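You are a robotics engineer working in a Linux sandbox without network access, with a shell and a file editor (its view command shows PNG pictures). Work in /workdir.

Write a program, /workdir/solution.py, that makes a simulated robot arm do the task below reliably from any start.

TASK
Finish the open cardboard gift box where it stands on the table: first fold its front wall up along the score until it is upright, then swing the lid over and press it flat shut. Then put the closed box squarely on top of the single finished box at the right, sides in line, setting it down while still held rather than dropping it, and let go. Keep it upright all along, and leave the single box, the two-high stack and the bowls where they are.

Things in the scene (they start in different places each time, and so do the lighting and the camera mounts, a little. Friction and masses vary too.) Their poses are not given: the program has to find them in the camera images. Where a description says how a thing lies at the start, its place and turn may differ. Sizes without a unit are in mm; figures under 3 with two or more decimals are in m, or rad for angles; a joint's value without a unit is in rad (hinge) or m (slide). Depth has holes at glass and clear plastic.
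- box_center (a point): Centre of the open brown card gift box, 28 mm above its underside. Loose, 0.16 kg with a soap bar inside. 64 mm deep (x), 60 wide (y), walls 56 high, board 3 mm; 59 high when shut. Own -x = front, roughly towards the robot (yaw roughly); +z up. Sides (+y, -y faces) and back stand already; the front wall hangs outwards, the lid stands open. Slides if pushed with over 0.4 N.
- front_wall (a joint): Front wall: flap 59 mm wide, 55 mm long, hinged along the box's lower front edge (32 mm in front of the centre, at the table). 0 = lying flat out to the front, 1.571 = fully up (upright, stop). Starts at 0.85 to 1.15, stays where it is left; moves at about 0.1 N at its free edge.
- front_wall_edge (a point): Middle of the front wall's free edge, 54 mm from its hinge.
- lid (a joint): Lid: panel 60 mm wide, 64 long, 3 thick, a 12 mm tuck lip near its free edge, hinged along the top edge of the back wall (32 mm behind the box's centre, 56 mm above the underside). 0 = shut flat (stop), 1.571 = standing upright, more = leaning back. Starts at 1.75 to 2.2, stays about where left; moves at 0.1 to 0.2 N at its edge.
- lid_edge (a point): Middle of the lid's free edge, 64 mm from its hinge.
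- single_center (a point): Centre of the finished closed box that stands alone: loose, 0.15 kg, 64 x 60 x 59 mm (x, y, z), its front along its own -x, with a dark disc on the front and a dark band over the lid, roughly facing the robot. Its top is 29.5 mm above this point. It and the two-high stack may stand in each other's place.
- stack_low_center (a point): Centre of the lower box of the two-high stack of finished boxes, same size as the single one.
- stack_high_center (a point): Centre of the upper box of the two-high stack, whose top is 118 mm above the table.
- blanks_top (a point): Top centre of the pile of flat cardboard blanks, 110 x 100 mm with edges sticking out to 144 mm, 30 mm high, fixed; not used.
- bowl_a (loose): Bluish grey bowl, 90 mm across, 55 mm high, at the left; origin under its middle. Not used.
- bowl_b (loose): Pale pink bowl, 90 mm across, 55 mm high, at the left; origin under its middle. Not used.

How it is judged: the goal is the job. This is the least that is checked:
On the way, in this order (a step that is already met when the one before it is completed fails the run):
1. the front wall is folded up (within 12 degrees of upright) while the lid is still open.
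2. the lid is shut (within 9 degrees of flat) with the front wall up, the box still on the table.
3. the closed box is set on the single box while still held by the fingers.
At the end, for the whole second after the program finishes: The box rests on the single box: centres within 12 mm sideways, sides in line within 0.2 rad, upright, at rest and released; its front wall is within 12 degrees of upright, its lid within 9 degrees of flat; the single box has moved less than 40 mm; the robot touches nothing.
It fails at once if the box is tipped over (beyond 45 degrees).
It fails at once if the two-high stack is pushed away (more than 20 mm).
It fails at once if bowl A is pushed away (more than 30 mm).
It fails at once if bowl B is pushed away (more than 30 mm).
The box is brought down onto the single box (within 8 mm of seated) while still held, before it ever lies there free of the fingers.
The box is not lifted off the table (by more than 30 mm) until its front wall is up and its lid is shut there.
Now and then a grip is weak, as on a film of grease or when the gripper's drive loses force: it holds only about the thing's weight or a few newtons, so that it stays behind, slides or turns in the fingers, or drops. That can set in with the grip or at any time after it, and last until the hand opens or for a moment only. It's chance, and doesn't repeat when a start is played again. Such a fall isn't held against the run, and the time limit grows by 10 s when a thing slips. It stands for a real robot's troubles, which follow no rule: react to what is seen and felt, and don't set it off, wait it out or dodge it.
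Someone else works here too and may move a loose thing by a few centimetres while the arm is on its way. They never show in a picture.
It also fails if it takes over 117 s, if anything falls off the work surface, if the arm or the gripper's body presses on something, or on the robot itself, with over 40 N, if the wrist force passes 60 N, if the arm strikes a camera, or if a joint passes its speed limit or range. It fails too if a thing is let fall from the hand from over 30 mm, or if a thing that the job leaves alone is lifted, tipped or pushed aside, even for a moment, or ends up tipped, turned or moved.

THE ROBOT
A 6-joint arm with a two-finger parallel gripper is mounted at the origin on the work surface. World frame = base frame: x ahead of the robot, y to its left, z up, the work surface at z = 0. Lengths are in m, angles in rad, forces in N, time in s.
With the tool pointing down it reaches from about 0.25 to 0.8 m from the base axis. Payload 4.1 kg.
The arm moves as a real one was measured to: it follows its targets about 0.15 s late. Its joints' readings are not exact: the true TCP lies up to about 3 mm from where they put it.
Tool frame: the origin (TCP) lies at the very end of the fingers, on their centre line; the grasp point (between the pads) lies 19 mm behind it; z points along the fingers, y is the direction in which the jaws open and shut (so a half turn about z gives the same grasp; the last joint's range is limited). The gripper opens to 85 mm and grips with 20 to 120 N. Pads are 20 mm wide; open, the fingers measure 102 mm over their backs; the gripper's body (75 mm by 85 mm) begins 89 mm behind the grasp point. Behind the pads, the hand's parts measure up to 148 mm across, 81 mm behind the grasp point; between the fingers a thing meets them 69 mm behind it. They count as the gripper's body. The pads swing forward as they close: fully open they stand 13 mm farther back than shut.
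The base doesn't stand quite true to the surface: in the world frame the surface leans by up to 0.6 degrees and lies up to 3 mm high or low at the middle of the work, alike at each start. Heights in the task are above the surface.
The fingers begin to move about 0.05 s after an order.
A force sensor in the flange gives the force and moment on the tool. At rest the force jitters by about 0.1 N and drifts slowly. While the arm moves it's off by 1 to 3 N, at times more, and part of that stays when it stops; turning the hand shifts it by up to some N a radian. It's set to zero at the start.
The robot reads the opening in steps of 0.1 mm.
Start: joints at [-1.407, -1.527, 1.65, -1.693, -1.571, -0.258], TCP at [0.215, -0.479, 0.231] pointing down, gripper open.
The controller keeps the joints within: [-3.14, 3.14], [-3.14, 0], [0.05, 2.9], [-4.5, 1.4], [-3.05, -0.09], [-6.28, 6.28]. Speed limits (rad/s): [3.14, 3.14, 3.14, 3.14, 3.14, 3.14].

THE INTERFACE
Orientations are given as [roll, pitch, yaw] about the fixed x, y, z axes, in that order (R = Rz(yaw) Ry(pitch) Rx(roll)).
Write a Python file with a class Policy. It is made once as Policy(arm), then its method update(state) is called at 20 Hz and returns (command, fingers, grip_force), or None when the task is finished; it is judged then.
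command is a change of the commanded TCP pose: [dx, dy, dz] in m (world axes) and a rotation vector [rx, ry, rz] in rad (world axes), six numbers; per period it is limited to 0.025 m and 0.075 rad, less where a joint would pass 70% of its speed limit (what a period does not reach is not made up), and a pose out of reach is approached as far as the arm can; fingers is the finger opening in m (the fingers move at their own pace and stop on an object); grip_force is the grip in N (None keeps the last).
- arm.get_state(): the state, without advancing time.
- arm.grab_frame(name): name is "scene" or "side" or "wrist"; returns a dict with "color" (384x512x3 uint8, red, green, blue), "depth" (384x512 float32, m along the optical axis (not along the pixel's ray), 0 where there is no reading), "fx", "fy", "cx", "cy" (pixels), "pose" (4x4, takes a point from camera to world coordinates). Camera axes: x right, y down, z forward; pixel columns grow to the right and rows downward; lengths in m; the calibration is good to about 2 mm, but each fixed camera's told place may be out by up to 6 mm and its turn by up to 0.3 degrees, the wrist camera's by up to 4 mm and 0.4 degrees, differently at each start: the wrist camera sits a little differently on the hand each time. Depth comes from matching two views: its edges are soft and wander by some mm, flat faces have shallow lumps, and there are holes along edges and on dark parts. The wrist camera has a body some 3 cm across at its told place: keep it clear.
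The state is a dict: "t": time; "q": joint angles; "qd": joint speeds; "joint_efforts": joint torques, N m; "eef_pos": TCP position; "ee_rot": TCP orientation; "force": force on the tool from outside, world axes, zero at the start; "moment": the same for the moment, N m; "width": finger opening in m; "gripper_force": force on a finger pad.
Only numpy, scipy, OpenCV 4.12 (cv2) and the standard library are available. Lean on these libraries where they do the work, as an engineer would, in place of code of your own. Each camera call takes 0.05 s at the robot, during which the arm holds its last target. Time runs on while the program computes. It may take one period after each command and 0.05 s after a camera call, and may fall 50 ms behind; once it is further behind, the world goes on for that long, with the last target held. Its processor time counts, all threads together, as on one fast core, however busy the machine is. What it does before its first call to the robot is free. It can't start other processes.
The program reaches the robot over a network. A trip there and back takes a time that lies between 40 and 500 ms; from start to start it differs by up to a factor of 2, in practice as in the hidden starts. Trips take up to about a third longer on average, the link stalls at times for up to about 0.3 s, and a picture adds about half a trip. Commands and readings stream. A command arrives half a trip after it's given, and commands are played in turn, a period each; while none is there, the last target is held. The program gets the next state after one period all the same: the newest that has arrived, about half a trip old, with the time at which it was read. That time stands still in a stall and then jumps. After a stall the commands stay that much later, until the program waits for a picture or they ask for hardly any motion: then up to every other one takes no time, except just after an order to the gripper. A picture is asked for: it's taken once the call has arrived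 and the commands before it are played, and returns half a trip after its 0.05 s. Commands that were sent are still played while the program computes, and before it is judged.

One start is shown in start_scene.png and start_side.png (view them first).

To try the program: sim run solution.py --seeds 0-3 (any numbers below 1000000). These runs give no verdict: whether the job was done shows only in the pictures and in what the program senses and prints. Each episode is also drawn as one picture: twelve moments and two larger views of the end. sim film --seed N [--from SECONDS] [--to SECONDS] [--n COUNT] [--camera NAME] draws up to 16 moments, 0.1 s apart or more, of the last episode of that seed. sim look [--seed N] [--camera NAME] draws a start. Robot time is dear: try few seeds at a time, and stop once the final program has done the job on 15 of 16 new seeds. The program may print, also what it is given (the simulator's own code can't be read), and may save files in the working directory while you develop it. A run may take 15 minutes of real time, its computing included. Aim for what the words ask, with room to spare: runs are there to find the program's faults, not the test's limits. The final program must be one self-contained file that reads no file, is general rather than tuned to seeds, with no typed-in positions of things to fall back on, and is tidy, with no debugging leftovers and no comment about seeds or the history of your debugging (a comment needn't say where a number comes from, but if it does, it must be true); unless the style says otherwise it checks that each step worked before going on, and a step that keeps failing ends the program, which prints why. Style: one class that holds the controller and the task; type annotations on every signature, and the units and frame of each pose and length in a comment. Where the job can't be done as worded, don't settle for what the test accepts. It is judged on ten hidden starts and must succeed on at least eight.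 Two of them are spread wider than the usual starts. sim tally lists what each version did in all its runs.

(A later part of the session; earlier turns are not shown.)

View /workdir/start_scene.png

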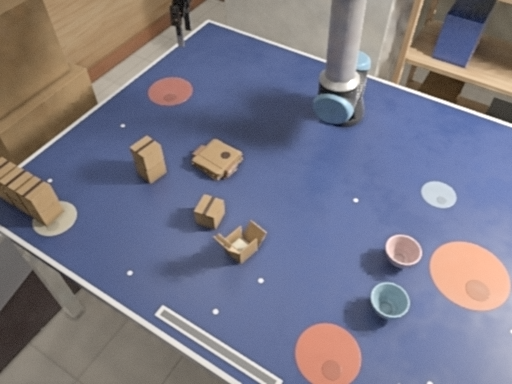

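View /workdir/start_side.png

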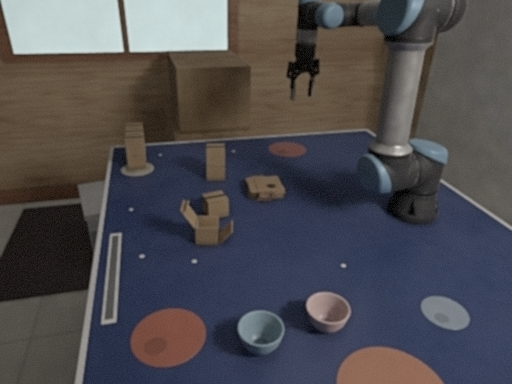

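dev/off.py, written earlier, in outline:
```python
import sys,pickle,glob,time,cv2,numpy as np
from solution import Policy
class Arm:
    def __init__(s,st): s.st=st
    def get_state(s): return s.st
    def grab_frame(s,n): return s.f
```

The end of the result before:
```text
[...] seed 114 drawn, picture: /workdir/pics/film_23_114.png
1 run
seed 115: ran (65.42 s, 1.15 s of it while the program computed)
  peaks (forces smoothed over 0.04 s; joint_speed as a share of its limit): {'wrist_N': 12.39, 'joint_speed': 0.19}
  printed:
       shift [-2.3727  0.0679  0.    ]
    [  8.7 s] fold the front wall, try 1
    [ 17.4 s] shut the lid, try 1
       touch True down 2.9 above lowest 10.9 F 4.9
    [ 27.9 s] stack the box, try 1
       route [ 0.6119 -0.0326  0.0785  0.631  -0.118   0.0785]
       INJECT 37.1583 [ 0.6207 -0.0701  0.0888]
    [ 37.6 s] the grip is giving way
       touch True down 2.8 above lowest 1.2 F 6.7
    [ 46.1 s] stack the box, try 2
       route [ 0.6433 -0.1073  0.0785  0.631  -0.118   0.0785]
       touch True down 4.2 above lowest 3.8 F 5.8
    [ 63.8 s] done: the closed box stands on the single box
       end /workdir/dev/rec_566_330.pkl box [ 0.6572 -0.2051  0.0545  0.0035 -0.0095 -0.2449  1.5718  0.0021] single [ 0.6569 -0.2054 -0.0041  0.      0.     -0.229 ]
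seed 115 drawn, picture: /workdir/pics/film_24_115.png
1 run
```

```bash
cd /workdir; python3 - <<'E'
import pickle,numpy as np
np.set_printoptions(precision=4,suppress=True,linewidth=200)
r=pickle.load(open('/workdir/dev/rec_585_194.pkl','rb'))
for s in [s for s in r['states'] if 34.2<s['t']<37.5]: print('%.2f'%s['t'],s['force'][2].round(1),s['eef_pos'][2].round(4),s['target'][2].round(4),'%.1f %.1f'%(s['width']*1000,s['gripper_force']))
for f in r['fits'][8:12]: print(f[0],f[1],f[-1])
E
sim tally
```

```text
34.22 -0.1 0.0088 0.0086 80.0 0.0
34.26 -0.1 0.0087 0.0086 80.0 0.0
34.30 -0.3 0.0087 0.0086 80.0 0.0
34.35 -0.2 0.0087 0.0086 80.0 0.0
34.38 -0.1 0.0087 0.0086 80.0 0.0
34.42 -0.4 0.0086 0.0086 80.0 0.0
34.48 -0.5 0.0086 0.0086 80.0 0.0
34.55 -0.3 0.0086 0.0086 80.0 0.0
34.60 0.2 0.0086 0.0086 79.5 0.0
34.64 -0.3 0.0086 0.0086 74.0 0.0
34.69 -0.3 0.0086 0.0086 66.5 0.0
34.75 6.0 0.0087 0.0086 59.1 31.8
34.80 3.5 0.0089 0.0086 59.0 33.5
34.84 3.5 0.0089 0.0086 59.0 33.5
34.89 3.9 0.0089 0.0086 59.0 33.5
34.94 2.4 0.0089 0.0086 59.0 33.4
35.00 0.1 0.0088 0.0086 59.7 10.5
35.05 0.2 0.0087 0.0086 59.7 6.9
35.08 0.2 0.0087 0.0086 59.9 6.4
35.08 0.2 0.0087 0.0086 59.9 6.4
35.17 0.1 0.0087 0.0086 59.9 6.2
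35.23 0.2 0.0087 0.0086 59.9 6.2
35.28 0.2 0.0087 0.0086 59.9 6.1
35.36 0.2 0.0087 0.009 59.9 6.1
35.41 0.1 0.0087 0.009 59.9 6.1
36.02 -0.7 0.009 0.009 59.9 6.0
36.07 -0.7 0.009 0.009 59.9 6.0
36.13 -0.8 0.009 0.009 59.9 6.0
36.18 -0.6 0.009 0.009 59.9 6.0
36.25 -0.8 0.009 0.009 59.9 6.0
36.30 -0.6 0.009 0.009 59.9 6.0
36.34 -0.7 0.009 0.009 59.9 6.0
36.39 -0.8 0.009 0.009 59.9 6.0
36.44 -0.7 0.009 0.0088 59.9 6.0
36.48 -0.6 0.009 0.0086 59.9 6.0
36.53 -1.0 0.009 0.0084 59.9 6.0
36.57 -0.9 0.009 0.0082 59.9 6.0
36.62 -0.7 0.009 0.008 59.9 6.0
36.67 -0.6 0.009 0.0078 59.9 6.0
36.75 -0.4 0.009 0.0078 59.9 6.0
36.80 0.4 0.009 0.0078 59.9 6.1
36.83 0.4 0.0089 0.0078 59.9 6.1
36.88 0.7 0.0088 0.0077 59.9 6.1
36.92 0.6 0.0087 0.0076 59.9 6.1
36.95 0.2 0.0086 0.0075 59.9 6.2
37.00 0.4 0.0084 0.0074 59.9 6.2
37.07 0.4 0.0082 0.0072 59.9 6.3
37.12 0.5 0.008 0.007 59.9 6.3
37.17 0.5 0.0079 0.0068 59.9 6.3
37.22 0.8 0.0079 0.0067 59.9 6.3
37.30 0.4 0.0078 0.0067 59.9 6.3
37.35 0.3 0.0077 0.0066 59.9 6.3
37.38 0.6 0.0077 0.0065 59.9 6.3
37.42 0.5 0.0076 0.0065 59.9 6.4
37.48 0.5 0.0075 0.0064 59.9 6.4
8 [ 0.5581 -0.0649 -0.0014 -0.0009  0.0091  0.0281  1.556  -0.0145] [ 0.5581 -0.0642 -0.0014 -0.0009  0.0091  0.0291  1.556  -0.0145]
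9 [ 0.5581 -0.0649 -0.001  -0.0009  0.0091  0.0281  1.556  -0.0145] [ 0.5583 -0.0649 -0.0017 -0.0026  0.004   0.0287  1.556  -0.0145]
10 [ 0.5583 -0.0649 -0.0018  0.      0.      0.0287  1.556  -0.0145] [ 0.5586 -0.0647 -0.002   0.0008 -0.0064  0.0273  1.5568  0.003 ]
11 [ 0.5586 -0.0647 -0.002   0.0008 -0.0064  0.0273  1.5568  0.003 ] [ 0.5589 -0.0646 -0.002   0.0008 -0.0064  0.0275  1.5568  0.003 ]
version 1, dev/probe.py: 1 runs, on seeds 0; peak wrist force 1 N, highest fall 0 mm, largest shift of a thing to be left alone 0 mm
version 2, dev/logged.py: 1 runs, on seeds 0; peak wrist force 34 N, highest fall 0 mm, largest shift of a thing to be left alone 0 mm
version 3, dev/logged.py: 4 runs, on seeds 10-11,23,25; peak wrist force 12 N, highest fall 0 mm, largest shift of a thing to be left alone 0 mm
version 4, dev/logged.py: 3 runs, on seeds 11,23,25; peak wrist force 19 N, highest fall 0 mm, largest shift of a thing to be left alone 0 mm
version 5, dev/logged.py: 8 runs, on seeds 100-107; peak wrist force 15 N, highest fall 0 mm, largest shift of a thing to be left alone 0 mm
version 6, dev/logged.py: 1 runs, on seeds 110; peak wrist force 16 N, highest fall 0 mm, largest shift of a thing to be left alone 0 mm
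version 7, dev/logged.py: 1 runs, on seeds 111; peak wrist force 18 N, highest fall 21 mm, largest shift of a thing to be left alone 2 mm
version 8, dev/logged.py: 1 runs, on seeds 112; peak wrist force 17 N, highest fall 46 mm, largest shift of a thing to be left alone 0 mm
version 9, dev/logged.py: 1 runs, on seeds 113; peak wrist force 16 N, highest fall 0 mm, largest shift of a thing to be left alone 0 mm
version 10, dev/logged.py: 1 runs, on seeds 111; peak wrist force 24 N, highest fall 21 mm, largest shift of a thing to be left alone 0 mm
version 11, dev/logged.py: 1 runs, on seeds 114; peak wrist force 24 N, highest fall 11 mm, largest shift of a thing to be left alone 0 mm
version 12, dev/logged.py: 1 runs, on seeds 115; peak wrist force 12 N, highest fall 0 mm, largest shift of a thing to be left alone 0 mm
The program as it stands hasn't run.
```

```bash
cd /workdir; python3 - <<'E'
import sys; sys.path.insert(0,'dev')
from off import *
for fn in sorted(glob.glob('dev/rec_*.pkl')):
    rec=pickle.load(open(fn,'rb'));a=Arm(rec['views'][0]['st']);P=Policy(a);T=[];C=[]
    for f in rec['views'][1:8]:
        a.f=f;a.st=f['st'];P._table=f['table'];v=P._view('wrist')
        r,g,b=cv2.split(cv2.GaussianBlur(f['color'].astype(np.float32),(3,3),.6));w=(r-b)/(r+b+20);z=v['points'][...,2]-P._table
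        T.append(w[v['smooth']&(abs(z)<.005)]);C.append(w[v['smooth']&(z>.045)&(z<.125)&(r>90)&(z<v['tcp'][2]-.01)])
    print(fn,np.percentile(np.concatenate(T),[5,50,90,97]).round(2),np.percentile(np.concatenate(C),[15,50,90]).round(2))
E
cat solution.py
```

```text
dev/rec_518_201.pkl [-0.23 -0.19 -0.13 -0.08] [0.17 0.21 0.22]
dev/rec_548_213.pkl [-0.24 -0.21 -0.16 -0.1 ] [-0.    0.17  0.2 ]
dev/rec_548_369.pkl [-0.23 -0.19 -0.13 -0.08] [0.17 0.21 0.23]
dev/rec_554_315.pkl [-0.21 -0.17 -0.11 -0.07] [0.16 0.2  0.21]
dev/rec_566_330.pkl [-0.23 -0.19 -0.12 -0.04] [0.13 0.19 0.2 ]
dev/rec_566_356.pkl [-0.23 -0.19 -0.11 -0.03] [0.18 0.21 0.23]
dev/rec_567_199.pkl [-0.22 -0.18 -0.08 -0.01] [0.18 0.21 0.23]
dev/rec_572_228.pkl [-0.22 -0.18 -0.13 -0.1 ] [0.19 0.2  0.22]
dev/rec_584_177.pkl [-0.21 -0.18 -0.1  -0.04] [0.14 0.19 0.2 ]
dev/rec_585_194.pkl [-0.23 -0.2  -0.17 -0.14] [0.16 0.19 0.2 ]
dev/rec_587_362.pkl [-0.23 -0.2  -0.14 -0.07] [0.13 0.19 0.19]
dev/rec_596_368.pkl [-0.23 -0.19 -0.13 -0.1 ] [0.16 0.2  0.21]
dev/rec_599_141.pkl [-0.23 -0.19 -0.09 -0.03] [0.17 0.21 0.23]
dev/rec_602_358.pkl [-0.23 -0.18 -0.11 -0.02] [0.1  0.2  0.22]
dev/rec_603_374.pkl [-0.23 -0.18 -0.08 -0.01] [0.14 0.19 0.2 ]
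dev/rec_609_170.pkl [-0.22 -0.18 -0.07 -0.02] [0.16 0.21 0.23]
dev/rec_629_149.pkl [-0.24 -0.2  -0.08  0.22] [-0.06  0.18  0.21]
dev/rec_639_138.pkl [-0.22 -0.17 -0.09 -0.02] [0.15 0.2  0.22]
dev/rec_653_214.pkl [-0.23 -0.19 -0.12 -0.07] [0.15 0.19 0.21]
"""Close an open cardboard gift box and set it on the single finished box.

Lengths are in m, angles in rad, forces in N and times in s throughout.

world frame  The robot's base frame: x ahead, y to the left, z up.
tool frame   Origin at the TCP, z along the fingers, y along the jaws, x towards the wrist
             camera. The tool always points down, so a position and a yaw give its pose.
box frame    Origin under the middle of a box, -x to its front, z up.
box state    [x, y, z, roll, pitch, yaw, wall, lid]: the box frame in the world frame,
             then the two hinge angles. Finished boxes have only the first six.
"""

from collections import Counter
from typing import Any, Generator, Optional, Sequence

import cv2
import numpy as np
from scipy import ndimage
from scipy.optimize import least_squares
from scipy.spatial import cKDTree
from scipy.spatial.transform import Rotation

Array = np.ndarray
Command = tuple[list[float], float, float]
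Steps = Generator[Command, None, Any]
View = dict[str, Any]


class Policy:
    """Looks, does the next unfinished step of the job, and looks again to check it."""

    Z, ROLL, PITCH, YAW, WALL, LID = range(2, 8)  # indices into a box state

    # The box (m, box frame).
    HALF_DEPTH = 0.032
    HALF_WIDTH = 0.030
    RIM = 0.056
    HEIGHT = 0.059
    BOARD = 0.003
    WALL_LENGTH = 0.055
    LID_LENGTH = 0.064
    CORNERS = np.array([[x, y, z] for x in (-1, 1) for y in (-1, 1) for z in (-1, 1)], float)

    # The robot.
    PERIOD = 0.05  # s
    REACH = (0.25, 0.80)  # m from the base axis
    OPEN = 0.085  # m between the pads
    GRIP_OPENINGS = (0.080, 0.074, 0.069)  # m between the pads, to pass beside the box
    SQUEEZE = 0.040  # m between the pads, ordered for a grip; reached only if the box is gone
    PAD_HALF = 0.010  # m, half a pad's width along tool x
    GRIP_FORCE = 30.0  # N
    LOAD_RADIUS = 0.047  # m, of a circle round the held box and the fingers

    # Heights (m above the table) and speeds.
    SURVEY_HEIGHT = 0.30  # TCP, for a wide view
    CLEAR_HEIGHT = 0.16  # TCP, clear of the stack and the open lid
    HOVER = 0.024  # m between the carried box and the top of the single one
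    TRAVEL_SPEED = 0.25  # m/s, empty hand
    CARRY_SPEED = 0.12  # m/s
    NEAR_SPEED = 0.08  # m/s, between things
    PUSH_SPEED = 0.04  # m/s, moving a flap
    TOUCH_SPEED = 0.004  # m/s, feeling for contact
    TURN_SPEED = 0.8  # rad/s

    # What counts as done.
    WALL_TOLERANCE = 0.09  # rad from upright
    LID_TOLERANCE = 0.06  # rad from flat
    PLACE_TOLERANCE = (0.006, 0.09)  # m sideways, rad of yaw
    MAX_TRIES = 5

    def __init__(self, arm: Any) -> None:
        self._arm = arm
        self._state = arm.get_state()
        self._target = np.array(self._state["eef_pos"], float)  # commanded TCP, m, world
        self._yaw = float(self._state["ee_rot"][2])  # commanded tool yaw, rad, world
        self._fingers = self.OPEN  # commanded opening, m
        self._camera_shift = np.zeros(3)  # correction of the wrist camera's place, m, tool
        self._table = 0.0  # height of the table under the work, m, world
        self._obstacles = np.zeros((0, 3))  # points on everything but the gift box, m, world
        self._box = np.zeros(8)  # box state of the gift box
        self._single = np.zeros(6)  # box state of the single finished box
        self._stack = np.zeros(2)  # (x, y) of the two-high stack, m, world
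        self._steps = self._run()

    def update(self, state: dict[str, Any]) -> Optional[Command]:
        self._state = state
        return next(self._steps, None)

    # ------------------------------------------------------------------ the task

    def _run(self) -> Steps:
        try:
            yield from self._finish_and_stack()
            self._say("done: the closed box stands on the single box")
        except RuntimeError as error:
            self._say(f"giving up: {error}")

    def _finish_and_stack(self) -> Steps:
        yield from self._survey()
        tries: Counter = Counter()
        pressed = set_down = False
        while True:
            view = yield from self._inspect()
            if set_down and not self._is_stacked(view):
                set_down = False
            if self._box[self.WALL] < np.pi / 2 - self.WALL_TOLERANCE:
                step = "fold the front wall"
            elif self._box[self.LID] > self.LID_TOLERANCE or not pressed:
                step = "shut the lid"
            elif not set_down:
                step = "stack the box"
            else:
                return
            tries[step] += 1
            if tries[step] > self.MAX_TRIES:
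                raise RuntimeError(f"could not {step} in {self.MAX_TRIES} tries")
            self._say(f"{step}, try {tries[step]}")
            if step == "fold the front wall":
                yield from self._fold_wall()
            elif step == "shut the lid":
                pressed = yield from self._shut_lid()
            else:
                set_down = yield from self._stack_box()

    def _survey(self) -> Steps:
        """Find the cardboard with the scene camera, then tell the things apart from above."""
        scene = self._view("scene")
        spots = self._tall_cardboard(scene)
        if len(spots) < 50:
            raise RuntimeError("the scene camera sees no boxes within reach")
        right, left = np.percentile(spots[:, 1], [2, 98])
        ahead = np.percentile(spots[:, 0], [2, 98]).mean()
        views = []
        for share in (0.2, 0.8):
            yield from self._move([ahead, right + share * (left - right), self.SURVEY_HEIGHT], 0.0)
            views.append((yield from self._look()))
        self._calibrate_camera(views)
        self._table = float(np.median(views[-1]["points"][views[-1]["table"], 2]))
        stack_tops = self._flat_tops(views, 2 * self.HEIGHT)
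        if not stack_tops:
            raise RuntimeError("the two-high stack is not to be found")
        self._stack = stack_tops[0][0]
        self._find_single(views)
        self._box = np.array([0.0, 0.0, self._table, 0.0, 0.0, 0.0, 1.0, 2.0])
        self._find_box(views, np.linspace(-1.2, 1.2, 9))
        for view in views:
            self._map_obstacles(view)

    def _inspect(self) -> Steps:
        """Measure the gift box from above with the hand open; returns the view."""
        yield from self._rise()
        self._fingers = self.OPEN
        # A shut box is seen from farther behind, where a box under it shows too.
        over = self._to_world(self._box, [0.025 if self._box[self.LID] < 0.5 else -0.01, 0.0, 0.0])
        over[2] = max(self._table + self.CLEAR_HEIGHT, self._box[self.Z] + 0.11)
        yield from self._move(over, self._box[self.YAW])
        view = yield from self._look()
        box = self._locate(view, self._box, search=True)
        if box is None or self._tilt(box) > 0.35:
            self._say("the box is not where it was; looking from higher up")
            yield from self._move([*over[:2], self.SURVEY_HEIGHT])
            view = yield from self._look()
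            self._find_box([view], self._box[self.YAW] + np.linspace(-0.6, 0.6, 5))
        else:
            self._box = box
        if self._tilt(self._box) > 0.35:
            raise RuntimeError("the box does not stand upright")
        self._map_obstacles(view)
        return view

    def _fold_wall(self) -> Steps:
        """Push the front wall upright with the side of the shut fingers."""
        overlap = 0.014  # m the fingertips reach below the free edge
        angles = np.linspace(self._box[self.WALL], np.pi / 2, 12)
        # TCP path, m, box frame. It rises with the free edge, so that nothing rubs.
        path = np.c_[
            -self.HALF_DEPTH - self.WALL_LENGTH * np.cos(angles) - self.PAD_HALF,
            np.zeros_like(angles),
            self.WALL_LENGTH * np.sin(angles) - overlap,
        ]
        path = np.vstack([path[0] - [0.009, 0.0, 0.0], path, path[-1] + [0.002, 0.0, 0.0]])
        path = yield from self._approach_flap(path)
        if path is not None:
            yield from self._follow(path, self.PUSH_SPEED)
            yield from self._pause(0.3)
            back = self._rotation(self._box) @ [-0.012, 0.0, 0.0]
            yield from self._move(self._target + back, speed=self.NEAR_SPEED)
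            self._box[self.WALL] = np.pi / 2

    def _shut_lid(self) -> Steps:
        """Swing the lid over with the shut fingers; returns whether it was pressed home."""
        overlap = 0.014  # m from the free edge to the fingertips' leading corner
        angles = np.linspace(max(self._box[self.LID], 0.12), 0.12, 30)
        along = np.c_[-np.cos(angles), np.sin(angles)]
        outward = np.c_[np.sin(angles), np.cos(angles)]
        # While the lid leans back the fingers' side carries its edge; past upright their
        # leading corner rides on its outer face. Both as (x, z) from the hinge, m, box frame.
        side = self.LID_LENGTH * along + self.BOARD * outward - [0.0, overlap]
        face = (self.LID_LENGTH - overlap) * along + self.BOARD * outward
        corner = np.where(angles[:, None] > np.pi / 2, side, face)
        path = np.c_[
            self.HALF_DEPTH + corner[:, 0] + self.PAD_HALF,
            np.zeros_like(angles),
            self.RIM + corner[:, 1],
        ]
        gap = [0.009, 0.0, 0.0] if angles[0] > 1.0 else [0.004, 0.0, 0.010]
        path = yield from self._approach_flap(np.vstack([path[0] + gap, path]))
        if path is None:
            return False
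        yield from self._follow(path, self.PUSH_SPEED)
        pressed = yield from self._touch_down(self._box[self.Z] + self.HEIGHT - 0.008)
        self._box[self.LID] = 0.0
        return pressed

    def _approach_flap(self, path: Array) -> Steps:
        """Lower the shut fingers to the start of a TCP path (m, box frame), shifted sideways
        if a neighbour is in the way. Returns it in the world frame, or None if the box moved."""
        yaw = self._box[self.YAW]
        shifts = (0.0, 0.010, -0.010, 0.020, -0.020)
        paths = [self._to_world(self._box, path + [0.0, shift, 0.0]) for shift in shifts]
        path = paths[self._roomiest([(option[0], 0.0) for option in paths], yaw)]
        self._fingers = 0.0
        yield from self._move([*path[0, :2], self._target[2]], yaw)
        yield from self._wait_for_fingers()
        yield from self._move(path[0], speed=self.NEAR_SPEED)
        return path if (yield from self._box_stayed()) else None

    def _box_stayed(self) -> Steps:
        """Look once more just before touching the box; returns whether it is still there."""
        view = yield from self._look()
        box = self._locate(view, self._box, free=(0, 1, self.YAW))
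        if box is not None and self._is_near(box, self._box, (0.004, 0.08)):
            return True
        self._say("the box has been moved")
        return False

    def _stack_box(self) -> Steps:
        """Pick the box up, carry it and set it down; returns whether it was set down held."""
        if not (yield from self._grip()):
            return False
        view = yield from self._carry_and_check([self._box[:3] + [0.0, 0.0, 0.012]])
        placed = view is not None and (yield from self._place())
        if not placed and self._is_holding():
            yield from self._put_back()
        yield from self._release()
        return placed

    def _grip(self) -> Steps:
        """Grip the box by its sides; returns whether the fingers have it."""
        options = [
            (self._to_world(self._box, [shift, 0.0, height]), opening)
            for height in (0.010, 0.026)
            for shift in (0.0, 0.012, -0.012)
            for opening in self.GRIP_OPENINGS
        ]
        grasp, self._fingers = options[self._roomiest(options, self._box[self.YAW])]
        yield from self._move([*grasp[:2], self._target[2]], self._box[self.YAW])
        yield from self._move([*grasp[:2], self._box[self.Z] + self.HEIGHT + 0.008])
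        if not (yield from self._box_stayed()):
            return False
        yield from self._move(grasp, speed=self.NEAR_SPEED)
        yield from self._settle()
        self._fingers = self.SQUEEZE
        yield from self._wait_for_fingers()
        if self._is_holding():
            return True
        self._say(f"no grip: the fingers stopped at {self._state['width'] * 1000:.0f} mm")
        yield from self._release()
        return False

    def _place(self) -> Steps:
        """Bring the held box over the single one and down; returns whether that worked."""
        sighted = self._is_over_single()
        for _ in range(4):
            if not sighted:
                view = yield from self._carry_and_check(self._plan_route(), self._single[self.YAW])
                if view is None:
                    return False
                sighted = yield from self._sight_single(view)
                if not sighted:
                    continue
            top = self._single[self.Z] + self.HEIGHT
            above = [*self._single[:2], top + self.HOVER]
            across = [*above[:2], max(above[2], self._box[self.Z])]
            view = yield from self._carry_and_check([across, above], self._single[self.YAW])
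            if view is None:
                return False
            single = self._locate(view, self._single, free=(0, 1, self.YAW))
            sighted = single is not None and self._is_near(single, self._single, (0.005, 0.1))
            if sighted:
                yield from self._carry_to([*self._single[:2], top + 0.003], self._single[self.YAW])
                landed = yield from self._touch_down(self._target[2] - 0.008)
                self._box[self.Z] = top
                if not landed:
                    self._say("the box was not felt to land")
                return landed and self._is_holding()
< truncated lines 316-643 >
...ise RuntimeError("the wrist camera does not see the fingers")
            sides.append(np.percentile(finger[:, 0], 90))
            pads.append(np.percentile(np.abs(finger[:, 1]), 20))
        self._camera_shift = np.array([self.PAD_HALF - np.mean(sides), (pads[0] - pads[1]) / 2, 0.0])
        for view in views:
            shift = view["tool"] @ self._camera_shift
            view["pose"][:3, 3] += shift
            view["points"] += shift
            view["outline_points"] += shift

    def _tall_cardboard(self, view: View) -> Array:
        """Cardboard points (m, world) in reach ahead of the robot, as high as a box's upper parts."""
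        points = view["points"][view["card"]]
        height = points[:, 2] - self._table
        in_reach = (points[:, 0] > self.REACH[0]) & (np.linalg.norm(points[:, :2], axis=1) < self.REACH[1])
        return points[in_reach & (height > 0.042) & (height < 0.130)]

    def _flat_tops(self, views: Sequence[View], height: float) -> list[tuple[Array, View]]:
        """Middles ((x, y), m, world) of box tops at a height (m) above the table, each with
        the view that shows it, the most squarely seen first."""
        cell = 0.003  # m
        found = []
        for view in views:
            points = view["points"][view["smooth"]]
            points = points[(np.abs(points[:, 2] - self._table - height) < 0.008)
                            & (np.linalg.norm(points[:, :2], axis=1) < self.REACH[1])]
            # Seen from above, rims and flaps do not survive an opening by a 33 mm square.
            plan = np.zeros((int(2 * self.REACH[1] / cell) + 1,) * 2, np.uint8)
            plan[tuple(((points[:, :2] + self.REACH[1]) / cell).astype(int).T)] = 1
            plan = cv2.morphologyEx(plan, cv2.MORPH_CLOSE, np.ones((3, 3), np.uint8))
            plan = cv2.morphologyEx(plan, cv2.MORPH_OPEN, np.ones((11, 11), np.uint8))
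            middles = cv2.connectedComponentsWithStats(plan)[3][1:, ::-1]
            found += [((middle + 0.5) * cell - self.REACH[1], view) for middle in middles]
        return sorted(found, key=lambda top: np.linalg.norm(top[0] - top[1]["tcp"][:2]))

    def _find_single(self, views: Sequence[View]) -> None:
        for middle, view in self._flat_tops(views, self.HEIGHT):
            guess = np.array([*middle, self._table, 0.0, 0.0, 0.0])
            box = self._locate(view, guess, search=True, yaws=np.linspace(-0.6, 0.6, 5))
            if box is not None:
                box[self.YAW] = self._band_yaw(view, box)
                box = self._locate(view, box)
            if box is not None:
                self._single = box
                return
        raise RuntimeError("the single box is not to be found")

    def _band_yaw(self, view: View, box: Array) -> float:
        """Of a finished box's two axes, the yaw (world) of the one its dark band runs along."""
        line = np.linspace(-0.025, 0.025, 21)[:, None]
        brightness = []
        for axis in np.eye(3)[:2]:
            column, row, _ = self._project(view, self._to_world(box, line * axis + [0, 0, self.HEIGHT]))
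            brightness.append(ndimage.map_coordinates(view["color"][..., 0], [row, column], order=0).mean())
        yaw = box[self.YAW] + np.pi / 2 * int(np.argmin(brightness))
        return (yaw + np.pi / 2) % np.pi - np.pi / 2

    def _find_box(self, views: Sequence[View], yaws: Array) -> None:
        """Find the gift box as the cardboard that is neither the single box nor the stack."""
        found = []
        for view in views:
            points = self._tall_cardboard(view)
            points = points[np.linalg.norm(points[:, :2] - self._stack, axis=1) > 0.055]
            points = points[~self._on_single(points, 0.010)][::8]
            while len(points):
                members = max(cKDTree(points[:, :2]).query_ball_point(points[:, :2], 0.07), key=len)
                if len(members) < 20:
                    break
                group, points = points[members], np.delete(points, members, axis=0)
                found.append((np.linalg.norm(group[:, :2].mean(axis=0) - view["tcp"][:2]), group, view))
        for _, group, view in sorted(found, key=lambda item: item[0]):
            guess = self._box.copy()
            guess[:2] = (group[:, :2].min(axis=0) + group[:, :2].max(axis=0)) / 2
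            guess[self.Z : self.YAW] = self._table, 0.0, 0.0
            if guess[self.LID] < 0.5:
                guess[self.Z] = np.median(group[:, 2]) - self.HEIGHT
            box = self._locate(view, guess, search=True, yaws=yaws)
            if box is not None:
                self._box = box
                return
        raise RuntimeError("the gift box is not to be found")

    def _locate(self, view: View, guess: Array, free: Optional[Sequence[int]] = None,
                search: bool = False, yaws: Optional[Array] = None) -> Optional[Array]:
        """Fit a box state to the view's depth and outline; None if it does not match them.

        `free` lists the entries to fit. With `search` the box may be some cm from `guess`,
        at any of `yaws` (world), and with its hinges at any angle."""
        if free is None:
            free = range(8) if len(guess) == 8 else (0, 1, self.Z, self.YAW)
        free = list(free)
        eye = view["pose"][:3, 3]
        points = view["points"][view["card"]]
        points = points[np.linalg.norm(points[:, :2] - guess[:2], axis=1) < 0.13]
        points = points[np.linalg.norm(points[:, :2] - self._stack, axis=1) > 0.046]
        if len(guess) == 8:
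            points = points[~self._on_single(points, 0.004)]
        points = points[:: len(points) // 2500 + 1]
        few = points[:: len(points) // 350 + 1]
        state = self._search_place(view, few, guess, yaws) if search else guess.copy()

        def misfit(values: Array) -> Array:
            trial = state.copy()
            trial[free] = values
            return np.r_[self._surface_distance(trial, near, eye),
                         2.0 * self._outline_distance(trial, view, outline),
                         0.01 * (values - state[free])]

        for gate, scale in ((0.015, 0.004), (0.008, 0.0012)):
            if search and self.LID in free:
                state = self._search_hinges(view, few, state, guess)
            near = points[self._surface_distance(state, points, eye) < gate]
            near = near[:: len(near) // 450 + 1]
            outline = view["outline"][
                self._surface_distance(state, view["outline_points"], eye) < gate + 0.004]
            outline = outline[:: len(outline) // 200 + 1]
            if len(near) < 20 or len(outline) < 20:
                return None
            fit = least_squares(misfit, state[free], loss="cauchy", f_scale=scale, max_nfev=12,
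                                x_scale=[0.03 if index <= self.Z else 1.0 for index in free], ftol=1e-3)
            state[free] = fit.x
        depth_match = np.mean(self._surface_distance(state, near, eye) < 0.003)
        # Edges outside the outline may be a neighbour's; edges inside it contradict the fit.
        outside = self._outline_distance(state, view, outline)
        outline_match, contradiction = np.mean(np.abs(outside) < 0.002), np.mean(outside < -0.002)
        self._last = depth_match, outline_match, contradiction, len(near), len(outline)
        return state if depth_match > 0.7 and outline_match > 0.55 and contradiction < 0.15 else None

    def _search_place(self, view: View, points: Array, guess: Array, yaws: Optional[Array]) -> Array:
        """The box state on a coarse grid round `guess` that explains most points (m, world)."""
        if yaws is None:
            yaws = guess[self.YAW] + np.array([0.0, -0.3, 0.3])
        steps = np.linspace(-0.048, 0.048, 9)
        grid = [(guess[0] + x, guess[1] + y, yaw) for x in steps for y in steps for yaw in yaws]
        trials = np.tile(guess, (len(grid), 1))
        trials[:, [0, 1, self.YAW]] = grid
        return min(trials, key=lambda trial: self._unexplained(trial, view, points))

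    def _search_hinges(self, view: View, points: Array, state: Array, guess: Array) -> Array:
        """`state` with the hinge angles that explain most points (m, world) and put no board
        where the camera sees past it. A hidden flap keeps its angle from `guess`."""
        lattice = np.mgrid[-0.7:0.7:4j, -0.7:0.7:4j, -0.7:0.7:4j].reshape(3, -1).T

        def cost(trial: Array) -> float:
            centres, rotations, halves = self._boards(trial)
            samples = centres[:, None] + (lattice * halves[:, None]) @ rotations.transpose(0, 2, 1)
            return (self._unexplained(trial, view, points)
                    + np.count_nonzero(self._sees_past(view, samples.reshape(-1, 3)))
                    + 8.0 * np.abs(trial - guess)[self.WALL :].sum())

        for hinge, widest in ((self.LID, 3.0), (self.WALL, np.pi / 2)):
            trials = np.tile(state, (31, 1))
            trials[:, hinge] = np.r_[min(guess[hinge], widest), np.linspace(0.0, widest, 30)]
            state = min(trials, key=cost)
        return state

    def _unexplained(self, state: Array, view: View, points: Array) -> float:
        """A soft count of the points (m, world) that do not lie on the box."""
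        distance = self._surface_distance(state, points, view["pose"][:3, 3])
        return float(np.sum(np.minimum(distance / 0.008, 1.0) ** 2))

    def _sees_past(self, view: View, points: Array) -> Array:
        """For each point (m, world), whether the view's depth there reaches well beyond it."""
        column, row, depth = self._project(view, points)
        return ndimage.map_coordinates(view["depth"], [row, column], order=0) > depth + 0.010

    # ------------------------------------------------------------------ box geometry

    def _boards(self, state: Array) -> tuple[Array, Array, Array]:
        """The cuboids of a box: centres (m, world), rotations (world) and half sizes (m)."""
        depth, width, rim, half = self.HALF_DEPTH, self.HALF_WIDTH, self.RIM, self.BOARD / 2
        # Each as (hinge, turn about y, centre from the hinge, half size), box frame.
        if len(state) == 6:
            boards = [((0, 0, 0), 0.0, (0, 0, self.HEIGHT / 2), (depth, width, self.HEIGHT / 2))]
        else:
            wall, lid = state[self.WALL] - np.pi / 2, state[self.LID]
            boards = [
                ((0, 0, 0), 0.0, (0, 0, half), (depth, width, half)),
                ((0, 0, 0), 0.0, (half, width - half, rim / 2), (depth - half, half, rim / 2)),
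                ((0, 0, 0), 0.0, (half, half - width, rim / 2), (depth - half, half, rim / 2)),
                ((0, 0, 0), 0.0, (depth - half, 0, rim / 2), (half, width, rim / 2)),
                ((-depth, 0, 0), wall, (half, 0, self.WALL_LENGTH / 2), (half, 0.0295, self.WALL_LENGTH / 2)),
                ((depth, 0, rim), lid, (-depth, 0, half), (depth, width, half)),
                ((depth, 0, rim), lid, (-0.054, 0, -0.006), (half, 0.026, 0.006)),
            ]
        hinges, turns, centres, halves = (np.array(column, float) for column in zip(*boards))
        turned = Rotation.from_rotvec(np.outer(turns, [0.0, 1.0, 0.0])).as_matrix()
        rotation = self._rotation(state)
        centres = hinges + np.einsum("bij,bj->bi", turned, centres)
        return state[:3] + centres @ rotation.T, rotation @ turned, halves

    def _surface_distance(self, state: Array, points: Array, eye: Array) -> Array:
        """Distance (m) from points (m, world) to the box faces that face `eye` (m, world)."""
        centres, rotations, halves = self._boards(state)
        local = rotations.transpose(0, 2, 1) @ (points.T - centres[:, :, None])
        facing = np.sign(np.einsum("bij,bi->bj", rotations, eye - centres)) * halves
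        beyond = np.maximum(np.abs(local) - halves[:, :, None], 0.0) ** 2
        squares = beyond.sum(axis=1, keepdims=True) - beyond + (local - facing[:, :, None]) ** 2
        return np.sqrt(np.maximum(squares.min(axis=(0, 1)), 0.0))

    def _outline_distance(self, state: Array, view: View, pixels: Array) -> Array:
        """Signed distance (m, at the box's range) from edge pixels to the box's outline."""
        centres, rotations, halves = self._boards(state)
        corners = centres[:, None] + (self.CORNERS * halves[:, None]) @ rotations.transpose(0, 2, 1)
        column, row, depth = self._project(view, corners)
        distance = np.full(len(pixels), np.inf)
        for polygon in np.stack([column, row], axis=-1):
            hull = polygon[cv2.convexHull(polygon.astype(np.float32), returnPoints=False)[:, 0]]
            normals = (np.roll(hull, -1, axis=0) - hull)[:, ::-1] * [1.0, -1.0]
            normals /= np.linalg.norm(normals, axis=1, keepdims=True)
            outside = pixels @ normals.T - np.sum(hull * normals, axis=1)
            distance = np.minimum(distance, outside.max(axis=1))
        return (distance + 0.5) * depth.mean() / view["fx"]  # edge pixels lie half a pixel inside

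    def _on_single(self, points: Array, margin: float) -> Array:
        """For each point (m, world), whether it lies within `margin` (m) of the single box."""
        reach = np.array([self.HALF_DEPTH, self.HALF_WIDTH, self.HEIGHT]) + margin
        return np.all(np.abs(self._to_box(self._single, points)) < reach, axis=1)

    def _rotation(self, state: Array) -> Array:
        return Rotation.from_euler("xyz", state[self.ROLL : self.WALL]).as_matrix()

    def _tilt(self, state: Array) -> float:
        return float(np.hypot(state[self.ROLL], state[self.PITCH]))

    def _to_world(self, state: Array, points: Any) -> Array:
        """Points (m) from the box frame to the world frame."""
        return state[:3] + np.asarray(points, float) @ self._rotation(state).T

    def _to_box(self, state: Array, points: Array) -> Array:
        """Points (m) from the world frame to the box frame."""
        return (points - state[:3]) @ self._rotation(state)

    def _is_near(self, one: Array, other: Array, tolerance: tuple[float, float]) -> bool:
        """Whether two box states agree within (m sideways, rad of yaw)."""
        return bool(np.linalg.norm(one[:2] - other[:2]) < tolerance[0]
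                    and abs(one[self.YAW] - other[self.YAW]) < tolerance[1])

    @staticmethod
    def _project(view: View, points: Array) -> tuple[Array, Array, Array]:
        """Pixel column, pixel row and depth (m) of points (m, world)."""
        x, y, depth = np.moveaxis((points - view["pose"][:3, 3]) @ view["pose"][:3, :3], -1, 0)
        return view["cx"] + view["fx"] * x / depth, view["cy"] + view["fy"] * y / depth, depth

    @staticmethod
    def _unproject(view: View, column: Array, row: Array, depth: Array) -> Array:
        """Points (m, world) of pixels at a depth (m)."""
        x, y = (column - view["cx"]) / view["fx"] * depth, (row - view["cy"]) / view["fy"] * depth
        return np.stack([x, y, depth], axis=-1) @ view["pose"][:3, :3].T + view["pose"][:3, 3]
```

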